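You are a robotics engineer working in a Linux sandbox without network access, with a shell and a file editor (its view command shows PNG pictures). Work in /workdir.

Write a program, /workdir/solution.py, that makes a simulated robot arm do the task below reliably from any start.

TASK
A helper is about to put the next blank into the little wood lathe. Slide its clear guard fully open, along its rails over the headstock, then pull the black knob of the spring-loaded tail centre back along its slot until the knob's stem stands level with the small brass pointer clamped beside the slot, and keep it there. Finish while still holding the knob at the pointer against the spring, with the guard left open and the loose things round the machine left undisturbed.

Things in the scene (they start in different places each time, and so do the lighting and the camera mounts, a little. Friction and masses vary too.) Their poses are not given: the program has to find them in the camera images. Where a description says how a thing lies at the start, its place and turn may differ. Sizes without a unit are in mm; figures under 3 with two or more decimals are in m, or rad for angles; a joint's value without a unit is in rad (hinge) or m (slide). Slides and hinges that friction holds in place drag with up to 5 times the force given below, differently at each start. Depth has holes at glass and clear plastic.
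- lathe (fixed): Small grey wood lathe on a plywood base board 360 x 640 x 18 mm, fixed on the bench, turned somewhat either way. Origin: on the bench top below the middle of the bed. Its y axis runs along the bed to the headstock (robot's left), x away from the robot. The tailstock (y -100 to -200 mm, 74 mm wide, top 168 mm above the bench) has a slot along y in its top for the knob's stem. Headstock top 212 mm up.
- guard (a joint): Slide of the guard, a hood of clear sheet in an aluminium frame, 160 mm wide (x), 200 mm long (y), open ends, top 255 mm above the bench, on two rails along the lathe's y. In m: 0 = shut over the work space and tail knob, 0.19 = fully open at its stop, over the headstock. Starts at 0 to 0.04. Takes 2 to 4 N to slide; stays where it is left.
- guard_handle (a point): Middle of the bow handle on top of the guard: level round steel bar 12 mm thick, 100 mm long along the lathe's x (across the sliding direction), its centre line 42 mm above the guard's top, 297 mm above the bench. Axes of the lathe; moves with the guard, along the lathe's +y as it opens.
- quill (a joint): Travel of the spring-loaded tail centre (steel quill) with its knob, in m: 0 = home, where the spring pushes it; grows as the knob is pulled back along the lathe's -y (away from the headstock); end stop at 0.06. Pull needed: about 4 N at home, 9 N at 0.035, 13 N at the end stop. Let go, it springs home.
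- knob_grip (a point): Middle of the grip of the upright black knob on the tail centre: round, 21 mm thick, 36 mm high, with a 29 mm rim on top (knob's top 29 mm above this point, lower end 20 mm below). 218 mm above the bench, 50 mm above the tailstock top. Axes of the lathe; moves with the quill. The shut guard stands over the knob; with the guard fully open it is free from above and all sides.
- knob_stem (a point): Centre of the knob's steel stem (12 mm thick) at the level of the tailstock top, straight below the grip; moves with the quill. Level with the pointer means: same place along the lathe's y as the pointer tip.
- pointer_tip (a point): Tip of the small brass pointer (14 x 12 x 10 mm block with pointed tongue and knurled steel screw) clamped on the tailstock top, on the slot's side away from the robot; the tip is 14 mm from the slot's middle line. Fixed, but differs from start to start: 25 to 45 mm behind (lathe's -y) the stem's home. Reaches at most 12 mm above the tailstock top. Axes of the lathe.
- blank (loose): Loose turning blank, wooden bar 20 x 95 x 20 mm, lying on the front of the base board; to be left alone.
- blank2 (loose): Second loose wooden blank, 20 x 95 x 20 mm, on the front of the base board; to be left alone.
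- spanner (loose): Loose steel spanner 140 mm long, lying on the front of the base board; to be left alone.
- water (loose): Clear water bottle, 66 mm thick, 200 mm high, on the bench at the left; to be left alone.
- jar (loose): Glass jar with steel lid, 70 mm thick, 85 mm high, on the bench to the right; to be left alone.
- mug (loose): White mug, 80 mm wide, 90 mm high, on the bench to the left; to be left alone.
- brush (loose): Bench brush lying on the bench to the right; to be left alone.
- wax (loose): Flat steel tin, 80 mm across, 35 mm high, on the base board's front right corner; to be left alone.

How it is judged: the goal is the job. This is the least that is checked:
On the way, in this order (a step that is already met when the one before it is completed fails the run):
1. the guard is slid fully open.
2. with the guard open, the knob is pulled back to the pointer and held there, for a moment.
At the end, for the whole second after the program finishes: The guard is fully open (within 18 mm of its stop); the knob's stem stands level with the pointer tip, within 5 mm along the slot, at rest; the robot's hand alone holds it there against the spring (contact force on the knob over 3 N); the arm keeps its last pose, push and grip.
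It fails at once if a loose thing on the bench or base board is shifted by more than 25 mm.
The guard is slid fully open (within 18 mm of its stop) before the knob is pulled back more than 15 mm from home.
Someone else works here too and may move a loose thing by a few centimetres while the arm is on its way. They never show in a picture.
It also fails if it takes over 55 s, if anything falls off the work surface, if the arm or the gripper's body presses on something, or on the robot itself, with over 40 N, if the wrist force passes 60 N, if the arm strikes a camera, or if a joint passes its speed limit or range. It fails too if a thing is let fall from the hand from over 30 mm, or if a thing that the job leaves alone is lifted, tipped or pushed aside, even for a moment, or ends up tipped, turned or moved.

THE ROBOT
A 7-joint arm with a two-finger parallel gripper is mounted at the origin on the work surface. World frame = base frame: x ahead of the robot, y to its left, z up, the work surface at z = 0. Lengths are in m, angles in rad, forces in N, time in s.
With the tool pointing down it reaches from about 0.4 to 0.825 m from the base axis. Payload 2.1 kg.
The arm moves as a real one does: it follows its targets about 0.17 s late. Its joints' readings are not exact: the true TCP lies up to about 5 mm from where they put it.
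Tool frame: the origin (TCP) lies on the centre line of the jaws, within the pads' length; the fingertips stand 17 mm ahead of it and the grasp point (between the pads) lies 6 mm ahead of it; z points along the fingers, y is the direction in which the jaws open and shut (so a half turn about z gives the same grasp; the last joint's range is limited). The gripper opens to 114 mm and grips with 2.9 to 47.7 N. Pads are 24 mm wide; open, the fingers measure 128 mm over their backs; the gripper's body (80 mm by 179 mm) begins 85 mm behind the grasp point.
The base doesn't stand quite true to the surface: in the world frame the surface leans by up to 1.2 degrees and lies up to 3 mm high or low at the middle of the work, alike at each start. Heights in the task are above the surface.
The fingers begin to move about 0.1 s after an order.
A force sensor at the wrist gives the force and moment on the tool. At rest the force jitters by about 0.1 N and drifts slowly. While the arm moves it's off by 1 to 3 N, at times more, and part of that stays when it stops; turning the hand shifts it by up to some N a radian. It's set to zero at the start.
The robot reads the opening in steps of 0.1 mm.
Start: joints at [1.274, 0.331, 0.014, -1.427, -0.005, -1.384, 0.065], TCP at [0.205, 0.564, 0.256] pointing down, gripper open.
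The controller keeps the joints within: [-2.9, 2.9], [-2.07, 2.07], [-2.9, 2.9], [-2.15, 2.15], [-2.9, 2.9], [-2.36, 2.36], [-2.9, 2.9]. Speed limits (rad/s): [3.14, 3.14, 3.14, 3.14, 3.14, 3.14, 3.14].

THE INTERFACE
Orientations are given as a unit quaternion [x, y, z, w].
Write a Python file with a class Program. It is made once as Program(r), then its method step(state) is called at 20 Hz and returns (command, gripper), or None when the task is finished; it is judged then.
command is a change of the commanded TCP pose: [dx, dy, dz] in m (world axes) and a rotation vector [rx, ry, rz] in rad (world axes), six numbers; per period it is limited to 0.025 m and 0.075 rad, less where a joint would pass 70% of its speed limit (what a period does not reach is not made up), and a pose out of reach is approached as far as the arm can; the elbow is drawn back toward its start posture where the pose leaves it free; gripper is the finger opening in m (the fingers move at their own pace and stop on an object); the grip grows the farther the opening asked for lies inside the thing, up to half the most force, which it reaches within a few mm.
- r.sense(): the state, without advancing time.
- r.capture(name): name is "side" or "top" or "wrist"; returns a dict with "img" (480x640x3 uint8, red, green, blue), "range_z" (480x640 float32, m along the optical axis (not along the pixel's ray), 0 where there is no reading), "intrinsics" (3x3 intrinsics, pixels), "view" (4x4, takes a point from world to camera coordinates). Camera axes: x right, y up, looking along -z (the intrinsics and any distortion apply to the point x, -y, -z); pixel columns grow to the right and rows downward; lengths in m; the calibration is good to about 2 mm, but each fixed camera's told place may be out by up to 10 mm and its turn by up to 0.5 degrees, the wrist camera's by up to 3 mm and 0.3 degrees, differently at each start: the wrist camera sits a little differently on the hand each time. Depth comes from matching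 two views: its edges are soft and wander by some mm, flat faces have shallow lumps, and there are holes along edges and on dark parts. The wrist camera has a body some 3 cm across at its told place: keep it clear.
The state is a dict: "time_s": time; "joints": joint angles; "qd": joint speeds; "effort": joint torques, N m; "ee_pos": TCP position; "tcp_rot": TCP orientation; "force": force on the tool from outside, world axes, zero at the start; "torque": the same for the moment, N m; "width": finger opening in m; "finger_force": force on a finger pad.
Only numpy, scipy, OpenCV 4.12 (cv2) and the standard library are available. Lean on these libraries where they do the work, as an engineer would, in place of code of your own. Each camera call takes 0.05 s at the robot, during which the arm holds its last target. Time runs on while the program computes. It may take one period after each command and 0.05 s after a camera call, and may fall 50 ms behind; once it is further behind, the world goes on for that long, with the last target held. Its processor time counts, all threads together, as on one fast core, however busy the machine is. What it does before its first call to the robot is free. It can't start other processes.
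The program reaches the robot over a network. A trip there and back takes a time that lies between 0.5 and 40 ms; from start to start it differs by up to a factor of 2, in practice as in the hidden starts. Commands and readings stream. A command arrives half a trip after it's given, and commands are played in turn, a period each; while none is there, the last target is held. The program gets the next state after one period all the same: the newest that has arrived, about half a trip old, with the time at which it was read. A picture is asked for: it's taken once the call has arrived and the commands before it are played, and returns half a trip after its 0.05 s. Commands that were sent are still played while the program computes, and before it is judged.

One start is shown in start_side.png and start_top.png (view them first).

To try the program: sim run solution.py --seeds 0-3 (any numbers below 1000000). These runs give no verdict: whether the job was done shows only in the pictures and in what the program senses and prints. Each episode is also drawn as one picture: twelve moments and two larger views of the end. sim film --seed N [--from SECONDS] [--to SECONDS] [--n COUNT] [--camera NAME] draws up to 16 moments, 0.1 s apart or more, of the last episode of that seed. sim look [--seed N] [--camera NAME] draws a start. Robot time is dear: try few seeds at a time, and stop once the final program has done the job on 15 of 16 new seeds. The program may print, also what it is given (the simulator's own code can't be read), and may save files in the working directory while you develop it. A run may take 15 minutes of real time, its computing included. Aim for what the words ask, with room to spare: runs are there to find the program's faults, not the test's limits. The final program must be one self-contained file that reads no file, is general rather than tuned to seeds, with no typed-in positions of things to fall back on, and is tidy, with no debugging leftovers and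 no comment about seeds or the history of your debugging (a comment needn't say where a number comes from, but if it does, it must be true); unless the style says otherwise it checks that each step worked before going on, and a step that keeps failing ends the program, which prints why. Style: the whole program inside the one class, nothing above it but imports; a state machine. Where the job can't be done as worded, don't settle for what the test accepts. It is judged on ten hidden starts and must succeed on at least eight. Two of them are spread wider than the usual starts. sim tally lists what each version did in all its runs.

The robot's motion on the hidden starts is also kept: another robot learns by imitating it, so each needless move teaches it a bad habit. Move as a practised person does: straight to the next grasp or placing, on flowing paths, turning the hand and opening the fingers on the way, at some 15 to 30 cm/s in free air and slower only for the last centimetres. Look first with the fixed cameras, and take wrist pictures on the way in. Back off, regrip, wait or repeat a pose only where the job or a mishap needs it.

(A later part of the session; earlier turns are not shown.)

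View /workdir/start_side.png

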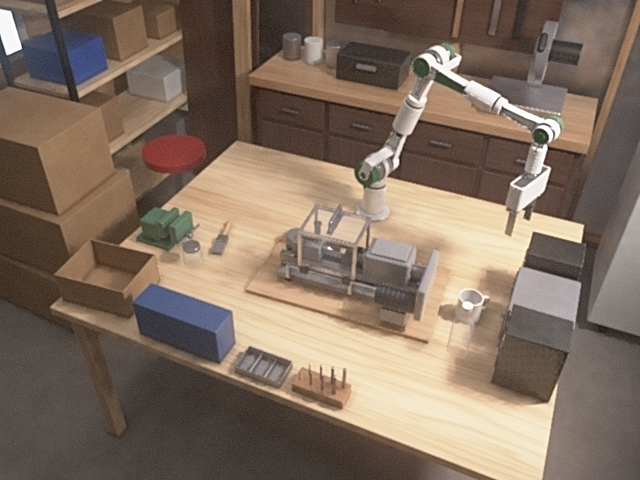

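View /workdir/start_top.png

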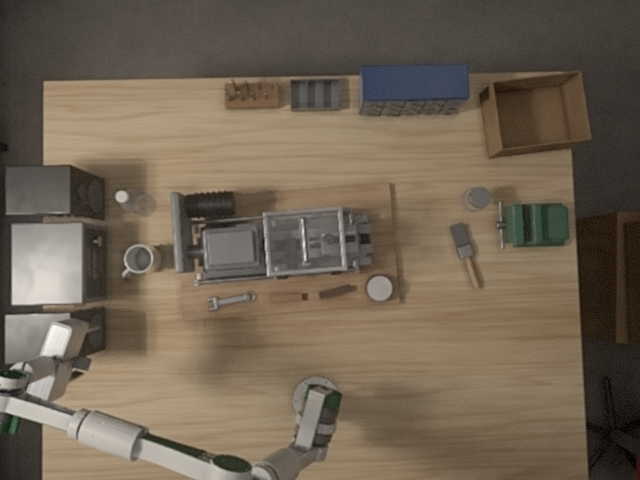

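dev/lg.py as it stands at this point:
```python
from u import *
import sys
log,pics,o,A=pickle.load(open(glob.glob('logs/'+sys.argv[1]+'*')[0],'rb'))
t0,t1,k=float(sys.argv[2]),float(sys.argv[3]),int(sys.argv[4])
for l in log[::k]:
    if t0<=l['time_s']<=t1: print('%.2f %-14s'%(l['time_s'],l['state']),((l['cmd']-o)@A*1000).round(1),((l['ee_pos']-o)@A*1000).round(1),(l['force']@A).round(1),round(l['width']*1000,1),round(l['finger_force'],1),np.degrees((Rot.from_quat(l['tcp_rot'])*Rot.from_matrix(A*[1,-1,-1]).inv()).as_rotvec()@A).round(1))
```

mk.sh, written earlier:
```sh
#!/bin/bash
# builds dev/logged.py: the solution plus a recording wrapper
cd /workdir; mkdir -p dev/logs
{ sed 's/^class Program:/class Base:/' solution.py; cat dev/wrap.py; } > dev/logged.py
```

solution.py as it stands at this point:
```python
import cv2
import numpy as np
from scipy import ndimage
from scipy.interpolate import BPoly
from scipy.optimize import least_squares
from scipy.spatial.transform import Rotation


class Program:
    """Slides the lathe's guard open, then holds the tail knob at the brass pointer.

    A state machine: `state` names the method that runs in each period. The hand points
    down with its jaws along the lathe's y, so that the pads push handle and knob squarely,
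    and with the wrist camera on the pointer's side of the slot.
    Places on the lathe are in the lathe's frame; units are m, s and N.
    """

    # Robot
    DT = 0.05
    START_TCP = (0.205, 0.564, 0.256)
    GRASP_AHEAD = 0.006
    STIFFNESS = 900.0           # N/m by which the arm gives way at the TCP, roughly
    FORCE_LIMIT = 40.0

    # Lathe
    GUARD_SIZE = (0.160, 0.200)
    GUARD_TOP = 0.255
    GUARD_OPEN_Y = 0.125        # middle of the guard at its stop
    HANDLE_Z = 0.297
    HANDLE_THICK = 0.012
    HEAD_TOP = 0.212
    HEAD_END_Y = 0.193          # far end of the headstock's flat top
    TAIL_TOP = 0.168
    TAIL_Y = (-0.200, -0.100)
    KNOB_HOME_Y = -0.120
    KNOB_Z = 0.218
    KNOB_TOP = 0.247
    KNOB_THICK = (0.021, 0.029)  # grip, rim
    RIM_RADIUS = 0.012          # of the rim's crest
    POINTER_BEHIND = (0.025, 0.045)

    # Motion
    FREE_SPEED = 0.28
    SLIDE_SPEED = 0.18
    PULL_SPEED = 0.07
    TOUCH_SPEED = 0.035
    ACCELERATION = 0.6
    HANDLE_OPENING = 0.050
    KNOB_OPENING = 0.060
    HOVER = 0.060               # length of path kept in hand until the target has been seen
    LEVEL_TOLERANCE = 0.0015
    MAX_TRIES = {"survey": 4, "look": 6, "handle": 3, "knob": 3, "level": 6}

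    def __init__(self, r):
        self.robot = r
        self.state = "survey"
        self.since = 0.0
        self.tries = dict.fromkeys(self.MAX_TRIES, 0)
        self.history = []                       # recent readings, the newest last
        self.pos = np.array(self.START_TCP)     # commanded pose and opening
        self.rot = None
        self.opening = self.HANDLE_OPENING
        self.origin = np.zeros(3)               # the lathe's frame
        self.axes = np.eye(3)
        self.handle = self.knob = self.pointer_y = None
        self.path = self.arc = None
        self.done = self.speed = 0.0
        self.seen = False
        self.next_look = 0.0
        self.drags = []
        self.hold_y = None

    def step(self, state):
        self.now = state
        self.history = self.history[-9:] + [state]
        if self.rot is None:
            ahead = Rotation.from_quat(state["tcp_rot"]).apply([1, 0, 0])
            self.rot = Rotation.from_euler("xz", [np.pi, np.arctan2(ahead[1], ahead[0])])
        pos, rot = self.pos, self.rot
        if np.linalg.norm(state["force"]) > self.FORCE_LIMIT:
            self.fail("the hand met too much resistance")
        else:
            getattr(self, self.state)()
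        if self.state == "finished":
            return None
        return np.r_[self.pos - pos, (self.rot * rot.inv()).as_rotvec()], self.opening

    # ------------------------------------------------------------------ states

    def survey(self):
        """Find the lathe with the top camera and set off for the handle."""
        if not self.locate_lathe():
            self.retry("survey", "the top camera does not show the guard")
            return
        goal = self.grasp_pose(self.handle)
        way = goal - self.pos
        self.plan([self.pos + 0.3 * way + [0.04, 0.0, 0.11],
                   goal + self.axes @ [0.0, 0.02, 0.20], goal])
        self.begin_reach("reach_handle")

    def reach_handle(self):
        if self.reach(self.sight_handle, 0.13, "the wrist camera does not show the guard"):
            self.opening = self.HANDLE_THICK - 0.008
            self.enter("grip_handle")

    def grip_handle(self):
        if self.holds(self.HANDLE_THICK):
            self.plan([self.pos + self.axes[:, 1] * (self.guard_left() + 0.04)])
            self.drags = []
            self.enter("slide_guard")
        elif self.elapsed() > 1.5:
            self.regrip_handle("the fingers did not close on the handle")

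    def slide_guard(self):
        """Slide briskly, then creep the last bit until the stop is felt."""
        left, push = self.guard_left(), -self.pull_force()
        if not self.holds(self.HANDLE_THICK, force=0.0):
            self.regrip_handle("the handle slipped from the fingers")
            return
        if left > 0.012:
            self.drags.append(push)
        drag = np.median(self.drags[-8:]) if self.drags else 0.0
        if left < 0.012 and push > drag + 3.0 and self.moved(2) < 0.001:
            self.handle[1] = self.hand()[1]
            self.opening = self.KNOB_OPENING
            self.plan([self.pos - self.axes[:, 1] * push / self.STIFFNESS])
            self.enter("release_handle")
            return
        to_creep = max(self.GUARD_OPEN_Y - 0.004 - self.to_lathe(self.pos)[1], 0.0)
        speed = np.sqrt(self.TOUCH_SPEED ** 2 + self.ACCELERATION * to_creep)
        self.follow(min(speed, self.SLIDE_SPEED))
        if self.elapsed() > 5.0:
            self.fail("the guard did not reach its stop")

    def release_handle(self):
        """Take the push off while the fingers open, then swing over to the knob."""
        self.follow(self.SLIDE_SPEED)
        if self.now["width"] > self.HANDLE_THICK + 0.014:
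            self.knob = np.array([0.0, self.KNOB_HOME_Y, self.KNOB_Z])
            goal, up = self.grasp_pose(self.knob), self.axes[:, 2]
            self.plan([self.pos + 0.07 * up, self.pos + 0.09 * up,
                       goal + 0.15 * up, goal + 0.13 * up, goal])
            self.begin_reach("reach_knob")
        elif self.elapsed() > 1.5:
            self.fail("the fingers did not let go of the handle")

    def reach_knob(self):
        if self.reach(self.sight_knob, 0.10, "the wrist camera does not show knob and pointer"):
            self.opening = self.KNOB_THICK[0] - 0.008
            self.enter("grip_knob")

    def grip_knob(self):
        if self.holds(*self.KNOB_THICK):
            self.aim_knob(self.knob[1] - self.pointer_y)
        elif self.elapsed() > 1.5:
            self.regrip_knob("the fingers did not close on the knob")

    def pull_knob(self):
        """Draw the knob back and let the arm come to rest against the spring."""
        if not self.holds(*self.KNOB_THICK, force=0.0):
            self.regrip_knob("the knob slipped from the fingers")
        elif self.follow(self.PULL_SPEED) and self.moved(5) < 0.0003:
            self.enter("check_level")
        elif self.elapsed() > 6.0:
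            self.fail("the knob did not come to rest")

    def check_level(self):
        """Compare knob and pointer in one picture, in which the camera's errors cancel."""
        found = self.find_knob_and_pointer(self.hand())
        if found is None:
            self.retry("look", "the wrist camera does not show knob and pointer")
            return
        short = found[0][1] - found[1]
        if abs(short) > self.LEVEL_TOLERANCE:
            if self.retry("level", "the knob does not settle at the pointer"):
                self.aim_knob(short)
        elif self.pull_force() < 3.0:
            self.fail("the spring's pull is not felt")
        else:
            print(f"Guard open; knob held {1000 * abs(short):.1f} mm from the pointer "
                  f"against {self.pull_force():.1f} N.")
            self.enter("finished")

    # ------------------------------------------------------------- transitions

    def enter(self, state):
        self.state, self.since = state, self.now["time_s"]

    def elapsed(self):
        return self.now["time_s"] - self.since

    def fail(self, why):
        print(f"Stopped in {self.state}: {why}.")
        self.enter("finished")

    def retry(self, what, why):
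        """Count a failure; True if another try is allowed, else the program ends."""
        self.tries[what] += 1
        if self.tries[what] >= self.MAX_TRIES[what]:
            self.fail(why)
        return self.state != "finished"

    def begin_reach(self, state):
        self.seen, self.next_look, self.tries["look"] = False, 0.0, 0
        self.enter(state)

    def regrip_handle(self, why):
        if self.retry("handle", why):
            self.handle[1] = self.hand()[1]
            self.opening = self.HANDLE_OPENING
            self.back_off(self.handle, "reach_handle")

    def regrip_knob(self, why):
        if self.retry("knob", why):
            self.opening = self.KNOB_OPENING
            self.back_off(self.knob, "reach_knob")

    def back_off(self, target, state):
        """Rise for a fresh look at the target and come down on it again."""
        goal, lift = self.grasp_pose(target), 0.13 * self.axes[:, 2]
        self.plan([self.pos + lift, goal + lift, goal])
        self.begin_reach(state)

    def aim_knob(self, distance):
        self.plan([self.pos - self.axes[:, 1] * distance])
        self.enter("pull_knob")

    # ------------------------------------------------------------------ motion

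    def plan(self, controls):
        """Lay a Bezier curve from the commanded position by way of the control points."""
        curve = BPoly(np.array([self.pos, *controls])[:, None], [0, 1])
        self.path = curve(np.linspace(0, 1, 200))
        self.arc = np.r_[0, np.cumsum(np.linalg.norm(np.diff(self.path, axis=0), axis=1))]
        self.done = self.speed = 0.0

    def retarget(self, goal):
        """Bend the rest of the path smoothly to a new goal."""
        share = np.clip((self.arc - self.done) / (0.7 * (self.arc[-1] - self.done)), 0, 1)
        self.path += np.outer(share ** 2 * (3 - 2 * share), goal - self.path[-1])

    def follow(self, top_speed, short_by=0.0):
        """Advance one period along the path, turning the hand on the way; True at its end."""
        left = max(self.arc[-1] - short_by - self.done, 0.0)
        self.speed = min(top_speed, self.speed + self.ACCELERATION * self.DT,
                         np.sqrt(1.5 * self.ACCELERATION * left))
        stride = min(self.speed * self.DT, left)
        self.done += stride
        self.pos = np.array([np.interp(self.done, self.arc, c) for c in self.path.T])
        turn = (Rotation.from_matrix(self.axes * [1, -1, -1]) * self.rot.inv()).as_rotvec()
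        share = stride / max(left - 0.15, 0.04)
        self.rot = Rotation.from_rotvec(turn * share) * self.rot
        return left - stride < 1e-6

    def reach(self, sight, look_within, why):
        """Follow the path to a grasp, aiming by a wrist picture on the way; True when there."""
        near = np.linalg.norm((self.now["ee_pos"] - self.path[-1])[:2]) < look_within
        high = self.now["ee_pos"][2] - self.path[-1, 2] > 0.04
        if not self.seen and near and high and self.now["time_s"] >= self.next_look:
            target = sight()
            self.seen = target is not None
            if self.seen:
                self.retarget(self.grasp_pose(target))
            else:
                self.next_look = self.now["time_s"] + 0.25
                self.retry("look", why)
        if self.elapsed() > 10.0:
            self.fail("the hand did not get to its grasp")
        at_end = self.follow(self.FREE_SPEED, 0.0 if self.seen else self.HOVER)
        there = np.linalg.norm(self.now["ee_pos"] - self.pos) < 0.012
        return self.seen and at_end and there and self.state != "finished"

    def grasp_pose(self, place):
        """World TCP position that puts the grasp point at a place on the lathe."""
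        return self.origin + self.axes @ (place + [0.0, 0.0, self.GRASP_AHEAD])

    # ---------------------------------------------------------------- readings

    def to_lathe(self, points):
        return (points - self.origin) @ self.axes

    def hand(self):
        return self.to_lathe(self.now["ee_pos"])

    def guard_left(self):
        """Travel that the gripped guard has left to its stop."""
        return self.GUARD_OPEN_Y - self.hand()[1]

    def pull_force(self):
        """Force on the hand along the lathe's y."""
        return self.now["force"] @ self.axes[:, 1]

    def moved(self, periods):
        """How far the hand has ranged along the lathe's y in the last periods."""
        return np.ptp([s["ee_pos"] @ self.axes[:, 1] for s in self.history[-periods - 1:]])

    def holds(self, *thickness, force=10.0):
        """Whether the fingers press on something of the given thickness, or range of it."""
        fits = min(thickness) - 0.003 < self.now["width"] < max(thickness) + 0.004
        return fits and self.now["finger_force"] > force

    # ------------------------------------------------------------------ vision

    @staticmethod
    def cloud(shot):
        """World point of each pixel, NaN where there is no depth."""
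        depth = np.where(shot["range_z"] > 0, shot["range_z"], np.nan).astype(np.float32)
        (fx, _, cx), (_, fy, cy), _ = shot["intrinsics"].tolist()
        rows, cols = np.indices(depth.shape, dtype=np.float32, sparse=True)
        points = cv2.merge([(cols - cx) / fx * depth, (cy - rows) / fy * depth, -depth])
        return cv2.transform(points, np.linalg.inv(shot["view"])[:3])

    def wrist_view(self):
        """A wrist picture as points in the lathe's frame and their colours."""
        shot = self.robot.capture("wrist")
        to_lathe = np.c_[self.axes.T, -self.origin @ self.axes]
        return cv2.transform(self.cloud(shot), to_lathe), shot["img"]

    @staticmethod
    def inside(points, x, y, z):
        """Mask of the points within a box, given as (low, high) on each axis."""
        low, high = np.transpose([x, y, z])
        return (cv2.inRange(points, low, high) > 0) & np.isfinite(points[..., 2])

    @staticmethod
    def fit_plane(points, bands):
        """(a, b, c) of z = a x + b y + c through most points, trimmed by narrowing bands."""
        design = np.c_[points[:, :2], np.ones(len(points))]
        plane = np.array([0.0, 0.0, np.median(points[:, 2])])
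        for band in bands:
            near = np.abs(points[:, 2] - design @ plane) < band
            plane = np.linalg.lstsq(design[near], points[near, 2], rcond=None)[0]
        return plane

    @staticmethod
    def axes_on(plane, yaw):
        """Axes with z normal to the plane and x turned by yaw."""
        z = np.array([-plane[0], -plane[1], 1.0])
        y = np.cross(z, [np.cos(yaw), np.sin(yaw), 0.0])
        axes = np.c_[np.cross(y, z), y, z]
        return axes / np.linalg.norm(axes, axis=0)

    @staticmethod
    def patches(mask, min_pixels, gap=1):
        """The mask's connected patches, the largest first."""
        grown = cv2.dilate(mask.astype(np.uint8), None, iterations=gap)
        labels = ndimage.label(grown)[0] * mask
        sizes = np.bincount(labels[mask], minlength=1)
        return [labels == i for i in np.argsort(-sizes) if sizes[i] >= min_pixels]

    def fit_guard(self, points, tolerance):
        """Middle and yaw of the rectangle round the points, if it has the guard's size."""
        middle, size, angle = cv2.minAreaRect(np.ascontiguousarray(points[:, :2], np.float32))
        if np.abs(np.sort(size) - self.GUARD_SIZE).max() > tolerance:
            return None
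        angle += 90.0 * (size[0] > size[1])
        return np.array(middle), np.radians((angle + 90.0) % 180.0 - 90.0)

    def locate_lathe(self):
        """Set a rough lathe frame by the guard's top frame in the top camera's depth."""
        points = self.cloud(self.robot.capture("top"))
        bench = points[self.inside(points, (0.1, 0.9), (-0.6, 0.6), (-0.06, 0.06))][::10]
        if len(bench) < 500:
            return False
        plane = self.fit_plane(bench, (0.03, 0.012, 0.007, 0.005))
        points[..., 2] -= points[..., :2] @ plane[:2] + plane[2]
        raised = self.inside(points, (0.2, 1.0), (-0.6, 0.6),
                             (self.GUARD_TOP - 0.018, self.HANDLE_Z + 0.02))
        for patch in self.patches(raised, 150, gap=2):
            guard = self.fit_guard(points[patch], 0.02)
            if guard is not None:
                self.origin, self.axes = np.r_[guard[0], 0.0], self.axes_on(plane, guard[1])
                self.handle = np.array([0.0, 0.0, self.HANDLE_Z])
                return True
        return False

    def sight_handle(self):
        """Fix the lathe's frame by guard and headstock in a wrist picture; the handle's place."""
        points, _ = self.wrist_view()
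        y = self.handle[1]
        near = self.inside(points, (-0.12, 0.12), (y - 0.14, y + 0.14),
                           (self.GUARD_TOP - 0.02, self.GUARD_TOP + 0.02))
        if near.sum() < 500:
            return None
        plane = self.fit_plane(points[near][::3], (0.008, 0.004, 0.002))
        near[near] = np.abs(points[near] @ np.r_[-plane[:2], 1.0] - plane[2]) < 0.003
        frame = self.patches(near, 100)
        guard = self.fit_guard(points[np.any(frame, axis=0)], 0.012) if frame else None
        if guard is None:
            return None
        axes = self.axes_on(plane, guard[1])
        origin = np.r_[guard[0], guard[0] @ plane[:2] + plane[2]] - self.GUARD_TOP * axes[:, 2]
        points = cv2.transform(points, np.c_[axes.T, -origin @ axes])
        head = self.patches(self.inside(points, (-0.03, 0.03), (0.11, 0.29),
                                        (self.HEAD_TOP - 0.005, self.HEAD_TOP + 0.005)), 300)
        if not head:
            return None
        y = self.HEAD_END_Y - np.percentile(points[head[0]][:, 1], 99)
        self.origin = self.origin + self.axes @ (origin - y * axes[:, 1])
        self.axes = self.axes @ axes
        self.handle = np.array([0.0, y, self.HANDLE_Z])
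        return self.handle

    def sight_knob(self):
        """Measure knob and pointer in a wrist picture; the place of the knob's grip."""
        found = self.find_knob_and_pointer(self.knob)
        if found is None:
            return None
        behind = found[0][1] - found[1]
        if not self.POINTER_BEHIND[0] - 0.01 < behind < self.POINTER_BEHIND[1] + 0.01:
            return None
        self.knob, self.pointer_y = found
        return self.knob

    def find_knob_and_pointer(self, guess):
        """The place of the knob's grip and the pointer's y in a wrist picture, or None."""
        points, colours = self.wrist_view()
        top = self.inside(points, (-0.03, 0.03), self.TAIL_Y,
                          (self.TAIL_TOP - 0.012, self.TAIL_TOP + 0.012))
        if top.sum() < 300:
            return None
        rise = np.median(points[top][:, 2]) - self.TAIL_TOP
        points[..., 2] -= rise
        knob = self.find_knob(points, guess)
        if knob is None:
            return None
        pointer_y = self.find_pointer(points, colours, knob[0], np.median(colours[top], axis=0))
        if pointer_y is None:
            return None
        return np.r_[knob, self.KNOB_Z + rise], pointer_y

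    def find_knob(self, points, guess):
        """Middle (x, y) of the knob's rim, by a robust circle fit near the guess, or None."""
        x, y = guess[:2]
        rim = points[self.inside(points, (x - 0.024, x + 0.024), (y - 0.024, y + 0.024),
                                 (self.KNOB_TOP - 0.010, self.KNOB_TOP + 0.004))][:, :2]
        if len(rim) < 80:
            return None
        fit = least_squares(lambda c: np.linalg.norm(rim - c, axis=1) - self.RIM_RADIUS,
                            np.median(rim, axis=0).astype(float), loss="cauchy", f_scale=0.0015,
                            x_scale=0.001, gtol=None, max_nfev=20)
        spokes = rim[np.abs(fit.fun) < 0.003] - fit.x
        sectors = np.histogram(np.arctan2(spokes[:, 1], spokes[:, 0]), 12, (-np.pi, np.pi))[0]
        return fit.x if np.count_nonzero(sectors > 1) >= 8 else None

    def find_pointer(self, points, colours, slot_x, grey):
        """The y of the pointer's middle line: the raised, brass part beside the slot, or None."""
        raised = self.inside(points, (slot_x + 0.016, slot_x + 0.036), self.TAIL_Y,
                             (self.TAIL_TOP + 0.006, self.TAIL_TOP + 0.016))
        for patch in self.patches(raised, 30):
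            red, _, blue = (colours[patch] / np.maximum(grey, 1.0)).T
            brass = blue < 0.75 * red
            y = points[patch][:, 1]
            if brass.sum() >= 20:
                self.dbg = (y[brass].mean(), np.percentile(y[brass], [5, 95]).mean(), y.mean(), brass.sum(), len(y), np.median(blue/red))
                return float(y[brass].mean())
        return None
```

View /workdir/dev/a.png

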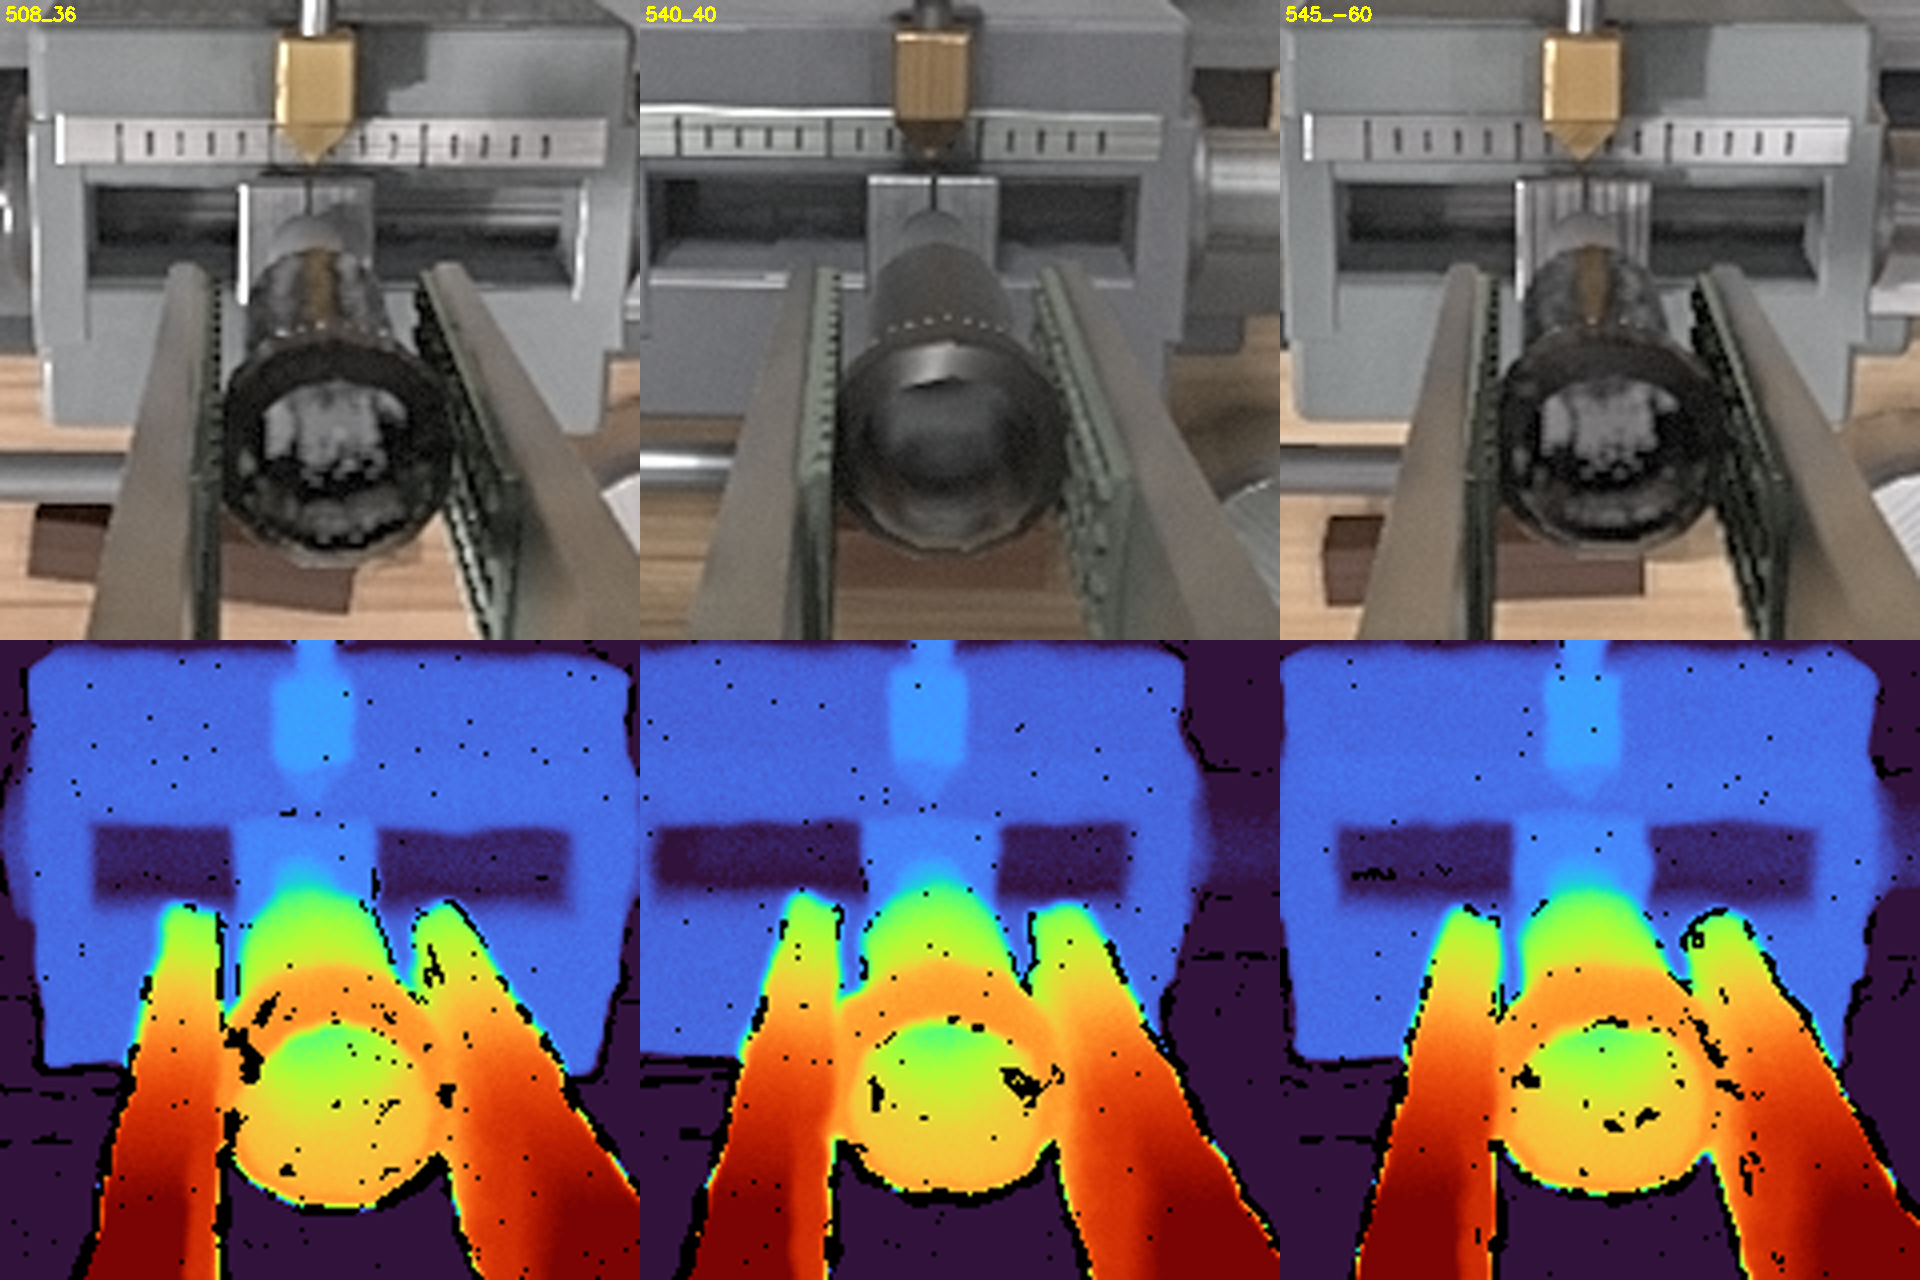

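```bash
cd /workdir; python3 - <<'E'
s=open('solution.py').read()
def sub(a,b,new):
    global s
    i=s.index(a);j=s.index(b,i);s=s[:i]+new+s[j:]
sub('    def grip_handle','    def release_handle','''    def grip_handle(self):
        if self.holds(self.HANDLE_THICK):
            self.skew += self.hand()[1] - self.handle[1]
            self.drags = []
            self.enter("slide_guard")
        elif self.elapsed() > 1.5:
            self.regrip_handle("the fingers did not close on the handle")

    def slide_guard(self):
        """Slide briskly, then creep the last bit until the stop is felt."""
        near_stop = self.hand()[1] > self.GUARD_OPEN_Y - 0.010
        push = -self.pull_force()
        if not near_stop or not self.drags:
            self.drags.append(push)
        if not self.holds(self.HANDLE_THICK, force=0.0):
            self.regrip_handle("the handle slipped from the fingers")
        elif near_stop and push > np.median(self.drags[-8:]) + 2.5 and self.moved(2) < 0.001:
            self.opening = self.KNOB_OPENING
            self.handle[1] = self.hand()[1]
            self.enter("release_handle")
        elif self.elapsed() > 6.0:
            self.fail("the guard did not reach its stop")
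        else:
            to_creep = max(self.GUARD_OPEN_Y - 0.003 - self.hand_bound_for(), 0.0)
            speed = np.sqrt(self.TOUCH_SPEED ** 2 + self.ACCELERATION * to_creep)
            self.draw(min(speed, self.SLIDE_SPEED))

''')
s=s.replace('''        self.follow(self.SLIDE_SPEED)
        if self.now["width"]''','''        lead = (self.pos - self.grasp_pose(self.handle)) @ self.axes[:, 1]
        self.pos = self.pos - self.axes[:, 1] * np.clip(lead, 0.0, self.FREE_SPEED * self.DT)
        if self.now["width"]''')
sub('        if not self.holds(*self.KNOB_THICK, force=0.0)','    def check_level','''        at_mark = abs(self.hand()[1] - self.hold_y) < 0.001
        if not self.holds(*self.KNOB_THICK, force=0.0):
            self.regrip_knob("the knob slipped from the fingers")
        elif at_mark and self.moved(4) < 0.0005:
            self.enter("check_level")
        elif self.elapsed() > 6.0:
            self.fail("the knob did not come to rest at the pointer")
        else:
            speed = self.PULL_GAIN * (self.hold_y - self.hand_bound_for())
            self.draw(np.clip(speed, -self.PULL_SPEED, self.PULL_SPEED))

''')
s=s.replace('''        self.plan([self.pos - self.axes[:, 1] * distance])
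''','''        self.hold_y = self.hand()[1] - distance
''')
s=s.replace('''    def grasp_pose(''','''    def draw(self, speed):
        """Move a gripped part along the lathe's y, giving way to loads across its guides."""
        most = self.ACCELERATION * self.DT
        self.speed += np.clip(speed - self.speed, -most, most)
        load = self.now["force"] @ self.axes
        across = self.GIVE * (load - np.clip(load, -self.FORCE_NOISE, self.FORCE_NOISE))
        self.pos = self.pos + self.axes @ [across[0], self.speed, across[2]] * self.DT

    def grasp_pose(''')
s=s.replace("place + [0.0, 0.0, self.GRASP_AHEAD]","place + [0.0, self.skew, self.GRASP_AHEAD]")
sub('    def hand(self)','    def pull_force','''    def hand(self):
        """The place of the grasp point on the lathe."""
        return (self.now["ee_pos"] - self.grasp_pose(np.zeros(3))) @ self.axes

    def hand_bound_for(self):
        """The y at which the hand will stand once the arm has caught up with its commands."""
        return self.hand()[1] + (self.pos - self.lagged) @ self.axes[:, 1]

''')
sub('    def to_lathe','    def hand(self)','')
s=s.replace("    STIFFNESS = 900.0           # N/m by which the arm gives way at the TCP, roughly\n","    LAG = 0.2                   # from a command to the reading that shows it\n    FORCE_NOISE = 2.0\n")
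s=s.replace("    PULL_SPEED = 0.07\n","    PULL_SPEED = 0.10\n    PULL_GAIN = 5.0             # 1/s\n    GIVE = 0.0005               # m/s per N of side load\n")
s=s.replace("        self.rot = None\n","        self.rot = None\n        self.lagged = self.pos                  # the commanded position as the arm follows it\n")
s=s.replace("        self.handle = self.knob =","        self.skew = 0.0                         # y of a gripped part, as felt less as seen\n        self.handle = self.knob =")
s=s.replace("        pos, rot = self.pos, self.rot\n","        pos, rot = self.pos, self.rot\n        self.lagged = self.lagged + (pos - self.lagged) * self.DT / self.LAG\n")
s=s.replace("LEVEL_TOLERANCE = 0.0015","LEVEL_TOLERANCE = 0.002")
s=s.replace("                self.dbg = (y[brass].mean(), np.percentile(y[brass], [5, 95]).mean(), y.mean(), brass.sum(), len(y), np.median(blue/red))\n","")
open('solution.py','w').write(s)
E
dev/mk.sh; sed -i 's/s.tail>22/s.tail>160/' dev/logged.py; sim run dev/logged.py --seeds 1; cd dev; python3 lg.py 540 3.6 6.3 2;python3 lg.py 540 7.8 11 2; python3 lg.py 540 11 20 10
```

```text
seed 1: ran (19.26 s)
  peaks (forces smoothed over 0.04 s; joint_speed as a share of its limit): {'wrist_N': 13.04, 'joint_speed': 0.19}
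  printed:
    Guard open; knob held 0.0 mm from the pointer against 10.0 N.
    reach_handle@0.00 grip_handle@3.25 slide_guard@3.70 release_handle@5.30 reach_knob@5.55 grip_knob@7.56 pull_knob@7.96 check_level@9.76 finished@9.81 {'survey': 0, 'look': 0, 'handle': 0, 'knob': 0, 'level': 0}
    lathe [ 0.5402  0.0408 -0.0028] yaw 10.6 stop 0.1246 drag 7.3 knob [ 0.0002 -0.1202  0.2168] ptr -0.15596745908260345
    after 1 s: off -1.2 mm, drift -1.29 mm, pull 10.1 N, width 0.0269
seed 1 drawn, picture: /workdir/pics/film_12_1.png
1 run
3.60 grip_handle    [ -0.  -31.7 303. ] [ -0.  -31.3 301.4] [-0.4  0.3 -0.5] 22.1 0.0 [-0.   0.1 -0.1]
3.70 slide_guard    [ -0.  -31.7 303. ] [ -0.1 -34.3 301.5] [ 0.1 -1.2 -1.7] 11.5 23.8 [-0.4  0.1 -0.2]
3.80 slide_guard    [  0.  -27.2 303. ] [ -0.1 -34.3 301.5] [ 0.9 -2.  -2.8] 11.5 23.8 [-0.4  0.1 -0.2]
3.90 slide_guard    [  0.  -16.7 302.9] [ -0.2 -34.3 301.5] [ 2.1 -3.5 -4.7] 11.7 23.9 [-0.4 -0.  -0.3]
4.00 slide_guard    [  0.1  -0.2 302.6] [ -0.2 -34.  301.5] [ 4.3 -7.4 -6.8] 11.7 23.9 [-0.7 -0.1 -0.5]
4.10 slide_guard    [  0.2  17.8 302.4] [ -0.2 -27.  301.5] [ 4.7 -7.9 -6.8] 11.7 23.9 [-0.8 -0.2 -0.7]
4.20 slide_guard    [  0.4  35.8 302.2] [ -0.1 -12.9 301.4] [ 3.9 -8.1 -5.8] 11.7 23.9 [-0.8 -0.2 -0.7]
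4.30 slide_guard    [  0.5  53.8 302. ] [ -0.1   3.7 301.4] [ 4.  -7.6 -5.2] 11.7 23.9 [-0.8 -0.1 -0.8]
4.40 slide_guard    [  0.5  71.8 301.9] [ -0.   21.  301.4] [ 2.7 -7.3 -3.6] 11.7 23.9 [-0.8 -0.1 -0.8]
4.50 slide_guard    [  0.5  89.8 301.8] [ -0.   38.6 301.3] [ 2.3 -7.2 -3.4] 11.7 23.9 [-0.8 -0.  -0.8]
4.60 slide_guard    [  0.5 106.  301.8] [  0.   56.2 301.3] [ 1.8 -8.  -2.7] 11.7 24.0 [-0.8 -0.  -0.8]
4.70 slide_guard    [  0.5 118.7 301.7] [  0.1  73.7 301.3] [ 0.9 -8.1 -3.5] 11.7 23.9 [-0.8  0.  -0.8]
4.80 slide_guard    [  0.5 127.8 301.7] [  0.1  89.7 301.2] [ 0.5 -6.9 -0.8] 11.7 23.9 [-0.8  0.  -0.8]
4.90 slide_guard    [  0.5 132.7 301.7] [  0.1 102.8 301.2] [ 0.8 -6.3  1.1] 11.7 23.9 [-0.8 -0.  -0.7]
5.00 slide_guard    [  0.5 136.2 301.8] [  0.2 112.2 301.1] [ 0.9 -6.5  2.4] 11.7 23.9 [-0.7 -0.1 -0.7]
5.10 slide_guard    [  0.5 139.7 301.8] [  0.2 118.4 301.1] [ 1.9 -5.9  1.3] 11.7 23.9 [-0.7 -0.1 -0.7]
5.20 slide_guard    [  0.5 143.2 301.8] [  0.2 121.9 301.1] [ 1.9 -7.6  1. ] 11.7 23.9 [-0.8 -0.1 -0.7]
5.30 release_handle [  0.5 145.  301.8] [  0.2 122.  301.2] [  2.2 -10.3  -1.5] 11.7 24.0 [-1.1 -0.1 -0.9]
5.40 release_handle [  0.5 122.  301.8] [  0.2 122.  301.2] [  2.2 -12.2  -2.6] 11.7 24.0 [-1.3 -0.1 -1. ]
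5.50 release_handle [  0.5 122.  301.8] [  0.  125.7 301. ] [ 1.7 -1.6  0.6] 20.0 0.7 [-0.4 -0.  -1. ]
5.60 reach_knob     [  0.5 122.  303.3] [ -0.8 129.8 301. ] [-0.7  2.2 -0.3] 32.8 0.0 [ 0.4  0.1 -0.3]
5.70 reach_knob     [  0.5 121.9 310.8] [ -1.2 128.7 301.5] [-1.   0.1 -0.2] 46.3 0.0 [0.3 0.2 0.1]
5.80 reach_knob     [  0.5 121.2 324.2] [ -1.7 125.  302.6] [-0.7  0.1 -0.9] 57.6 0.0 [ 0.1  0.3 -0. ]
5.90 reach_knob     [  0.5 115.8 342.8] [ -2.3 122.7 310. ] [-1.3  0.6 -0.7] 59.7 0.0 [ 0.   0.4 -0.1]
6.00 reach_knob     [  0.5  97.4 359.9] [ -0.3 121.9 323.7] [-1.6 -0.4 -0. ] 60.0 0.0 [ 0.1  0.1 -0. ]
6.10 reach_knob     [  0.4  70.7 368.1] [  0.3 116.6 340.6] [-0.8  1.5 -0. ] 60.0 0.0 [ 0.2 -0.   0.2]
6.20 reach_knob     [  0.4  42.9 370.9] [  0.8 100.5 355.2] [-1.1  1.8  0.7] 60.0 0.0 [ 0.2 -0.1  0.3]
6.30 reach_knob     [  0.3  14.9 370.5] [  1.1  76.1 364.3] [-0.3  0.3 -0.2] 60.0 0.0 [ 0.1 -0.1  0.2]
7.86 grip_knob      [   0.2 -122.8  222.8] [   0.2 -122.6  223.3] [-0.7  0.1  0.1] 38.8 0.0 [-0.  -0.1 -0.1]
7.96 pull_knob      [   0.2 -122.8  222.8] [   0.1 -123.8  222.8] [-0.2 -1.3  1.5] 26.9 23.9 [-0.2 -0.1 -0.2]
8.06 pull_knob      [   0.2 -127.3  222.8] [   0.1 -123.8  222.8] [-0.9 -0.6  3.7] 26.9 23.8 [-0.1 -0.  -0.2]
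8.16 pull_knob      [   0.2 -136.8  223. ] [   0.1 -123.8  222.7] [-0.3  0.7  6.1] 26.9 23.8 [ 0.  -0.  -0.2]
8.26 pull_knob      [   0.2 -146.8  223.2] [   0.  -123.8  222.7] [0.1 4.2 6.6] 26.9 23.9 [ 0.3  0.  -0.1]
8.36 pull_knob      [   0.2 -156.8  223.4] [  -0.  -126.8  222.7] [-0.7  6.6  6.2] 26.9 23.9 [ 0.6  0.2 -0.1]
8.46 pull_knob      [   0.2 -164.   223.7] [  -0.1 -134.6  222.7] [-0.8  7.6  6.1] 26.9 23.9 [ 0.7  0.3 -0. ]
8.56 pull_knob      [   0.2 -167.9  223.9] [  -0.1 -142.6  222.7] [-1.3  8.6  6.3] 26.9 23.9 [0.8 0.3 0. ]
8.66 pull_knob      [   0.2 -169.8  224.1] [  -0.1 -148.7  222.7] [-1.7  9.   6. ] 26.9 23.9 [0.8 0.4 0. ]
8.76 pull_knob      [   0.2 -170.9  224.3] [  -0.1 -152.4  222.7] [-1.4  9.2  6. ] 26.9 23.9 [0.9 0.4 0.1]
8.86 pull_knob      [   0.2 -171.8  224.5] [  -0.1 -154.3  222.6] [-2.   9.2  6.1] 26.9 23.9 [1.  0.4 0.1]
8.96 pull_knob      [   0.2 -172.6  224.7] [  -0.1 -155.4  222.6] [-2.1  9.7  5.3] 26.9 23.9 [1.  0.4 0.1]
9.06 pull_knob      [   0.2 -173.3  224.8] [  -0.2 -156.2  222.6] [-1.7  9.6  4.9] 26.9 23.9 [1.1 0.4 0.1]
9.16 pull_knob      [   0.2 -174.   224.9] [  -0.2 -156.9  222.6] [-1.8  9.5  5. ] 26.9 23.9 [1.1 0.4 0.1]
9.26 pull_knob      [   0.2 -174.4  225.1] [  -0.2 -157.4  222.6] [-1.7  9.8  4.7] 26.9 23.9 [1.1 0.5 0.1]
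9.36 pull_knob      [   0.2 -174.8  225.2] [  -0.2 -157.9  222.6] [-1.9  9.9  4.5] 26.9 23.9 [1.1 0.5 0.1]
9.46 pull_knob      [   0.2 -175.1  225.3] [  -0.2 -158.4  222.6] [-1.8 10.   4.4] 26.9 23.9 [1.1 0.5 0.1]
9.56 pull_knob      [   0.2 -175.2  225.5] [  -0.2 -158.7  222.6] [-1.8 10.   5. ] 26.9 23.9 [1.1 0.5 0.1]
9.66 pull_knob      [   0.2 -175.3  225.6] [  -0.2 -159.   222.6] [-2.1  9.9  5.4] 26.9 23.9 [1.1 0.5 0.2]
9.76 check_level    [   0.2 -175.4  225.7] [  -0.2 -159.2  222.6] [-2.2 10.1  5.8] 26.9 23.9 [1.1 0.6 0.2]
9.91 finished       [   0.2 -175.4  225.7] [  -0.2 -159.5  222.6] [-2.6 10.1  6.4] 26.9 23.9 [1.1 0.6 0.2]
10.01 finished       [   0.2 -175.4  225.7] [  -0.2 -159.6  222.6] [-2.7 10.1  6.9] 26.9 23.8 [1.1 0.6 0.2]
10.11 finished       [   0.2 -175.4  225.7] [  -0.2 -159.8  222.5] [-3.1 10.1  7.9] 26.9 23.8 [1.1 0.7 0.2]
10.21 finished       [   0.2 -175.4  225.7] [  -0.2 -160.   222.5] [-3.1 10.1  8.6] 26.9 23.8 [1.1 0.7 0.2]
10.31 finished       [   0.2 -175.4  225.7] [  -0.2 -160.   222.5] [-3.3 10.1  7.6] 26.9 23.8 [1.1 0.7 0.2]
10.41 finished       [   0.2 -175.4  225.7] [  -0.2 -160.1  222.6] [-3.5 10.1  7.2] 26.9 23.9 [1.1 0.7 0.2]
10.51 finished       [   0.2 -175.4  225.7] [  -0.2 -160.2  222.6] [-3.6 10.1  6.7] 26.9 23.9 [1.1 0.7 0.2]
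10.61 finished       [   0.2 -175.4  225.7] [  -0.2 -160.3  222.6] [-3.8 10.2  6.1] 26.9 23.9 [1.1 0.7 0.2]
10.71 finished       [   0.2 -175.4  225.7] [  -0.2 -160.4  222.6] [-4.1 10.1  5.7] 26.9 23.9 [1.1 0.7 0.1]
10.81 finished       [   0.2 -175.4  225.7] [  -0.2 -160.5  222.6] [-4.4 10.1  5.2] 26.9 23.9 [1.1 0.7 0.1]
10.91 finished       [   0.2 -175.4  225.7] [  -0.2 -160.5  222.6] [-4.3 10.2  4.8] 26.9 23.9 [1.1 0.8 0.1]
11.21 finished       [   0.2 -175.4  225.7] [  -0.2 -160.6  222.6] [-4.5 10.2  4.6] 26.9 23.9 [1.1 0.8 0.1]
11.71 finished       [   0.2 -175.4  225.7] [  -0.2 -160.6  222.6] [-4.4 10.1  4.5] 26.9 23.9 [1.1 0.8 0.1]
12.21 finished       [   0.2 -175.4  225.7] [  -0.2 -160.6  222.6] [-4.4 10.2  4.5] 26.9 23.9 [1.1 0.8 0.1]
12.71 finished       [   0.2 -175.4  225.7] [  -0.2 -160.6  222.6] [-4.3 10.   4.6] 26.9 23.9 [1.1 0.8 0.1]
13.21 finished       [   0.2 -175.4  225.7] [  -0.2 -160.6  222.6] [-4.4 10.1  4.6] 26.9 23.9 [1.1 0.8 0.1]
13.71 finished       [   0.2 -175.4  225.7] [  -0.2 -160.6  222.6] [-4.3 10.   4.4] 26.9 23.9 [1.1 0.8 0.1]
14.21 finished       [   0.2 -175.4  225.7] [  -0.2 -160.6  222.6] [-4.3 10.1  4.5] 26.9 23.9 [1.1 0.8 0.1]
14.71 finished       [   0.2 -175.4  225.7] [  -0.2 -160.6  222.6] [-4.3 10.1  4.4] 26.9 23.9 [1.1 0.8 0.1]
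15.21 finished       [   0.2 -175.4  225.7] [  -0.2 -160.6  222.6] [-4.3 10.   4.4] 26.9 23.9 [1.1 0.8 0.1]
15.71 finished       [   0.2 -175.4  225.7] [  -0.2 -160.6  222.6] [-4.4 10.1  4.3] 26.9 23.9 [1.1 0.8 0.1]
16.21 finished       [   0.2 -175.4  225.7] [  -0.2 -160.6  222.6] [-4.3 10.   4.3] 26.9 23.9 [1.1 0.8 0.1]
16.71 finished       [   0.2 -175.4  225.7] [  -0.2 -160.6  222.6] [-4.3 10.1  4.3] 26.9 23.9 [1.1 0.8 0.1]
17.21 finished       [   0.2 -175.4  225.7] [  -0.2 -160.6  222.6] [-4.4 10.1  4.4] 26.9 23.9 [1.1 0.8 0.1]
17.71 finished       [   0.2 -175.4  225.7] [  -0.2 -160.6  222.6] [-4.4 10.   4.3] 26.9 23.9 [1.1 0.8 0.1]
```

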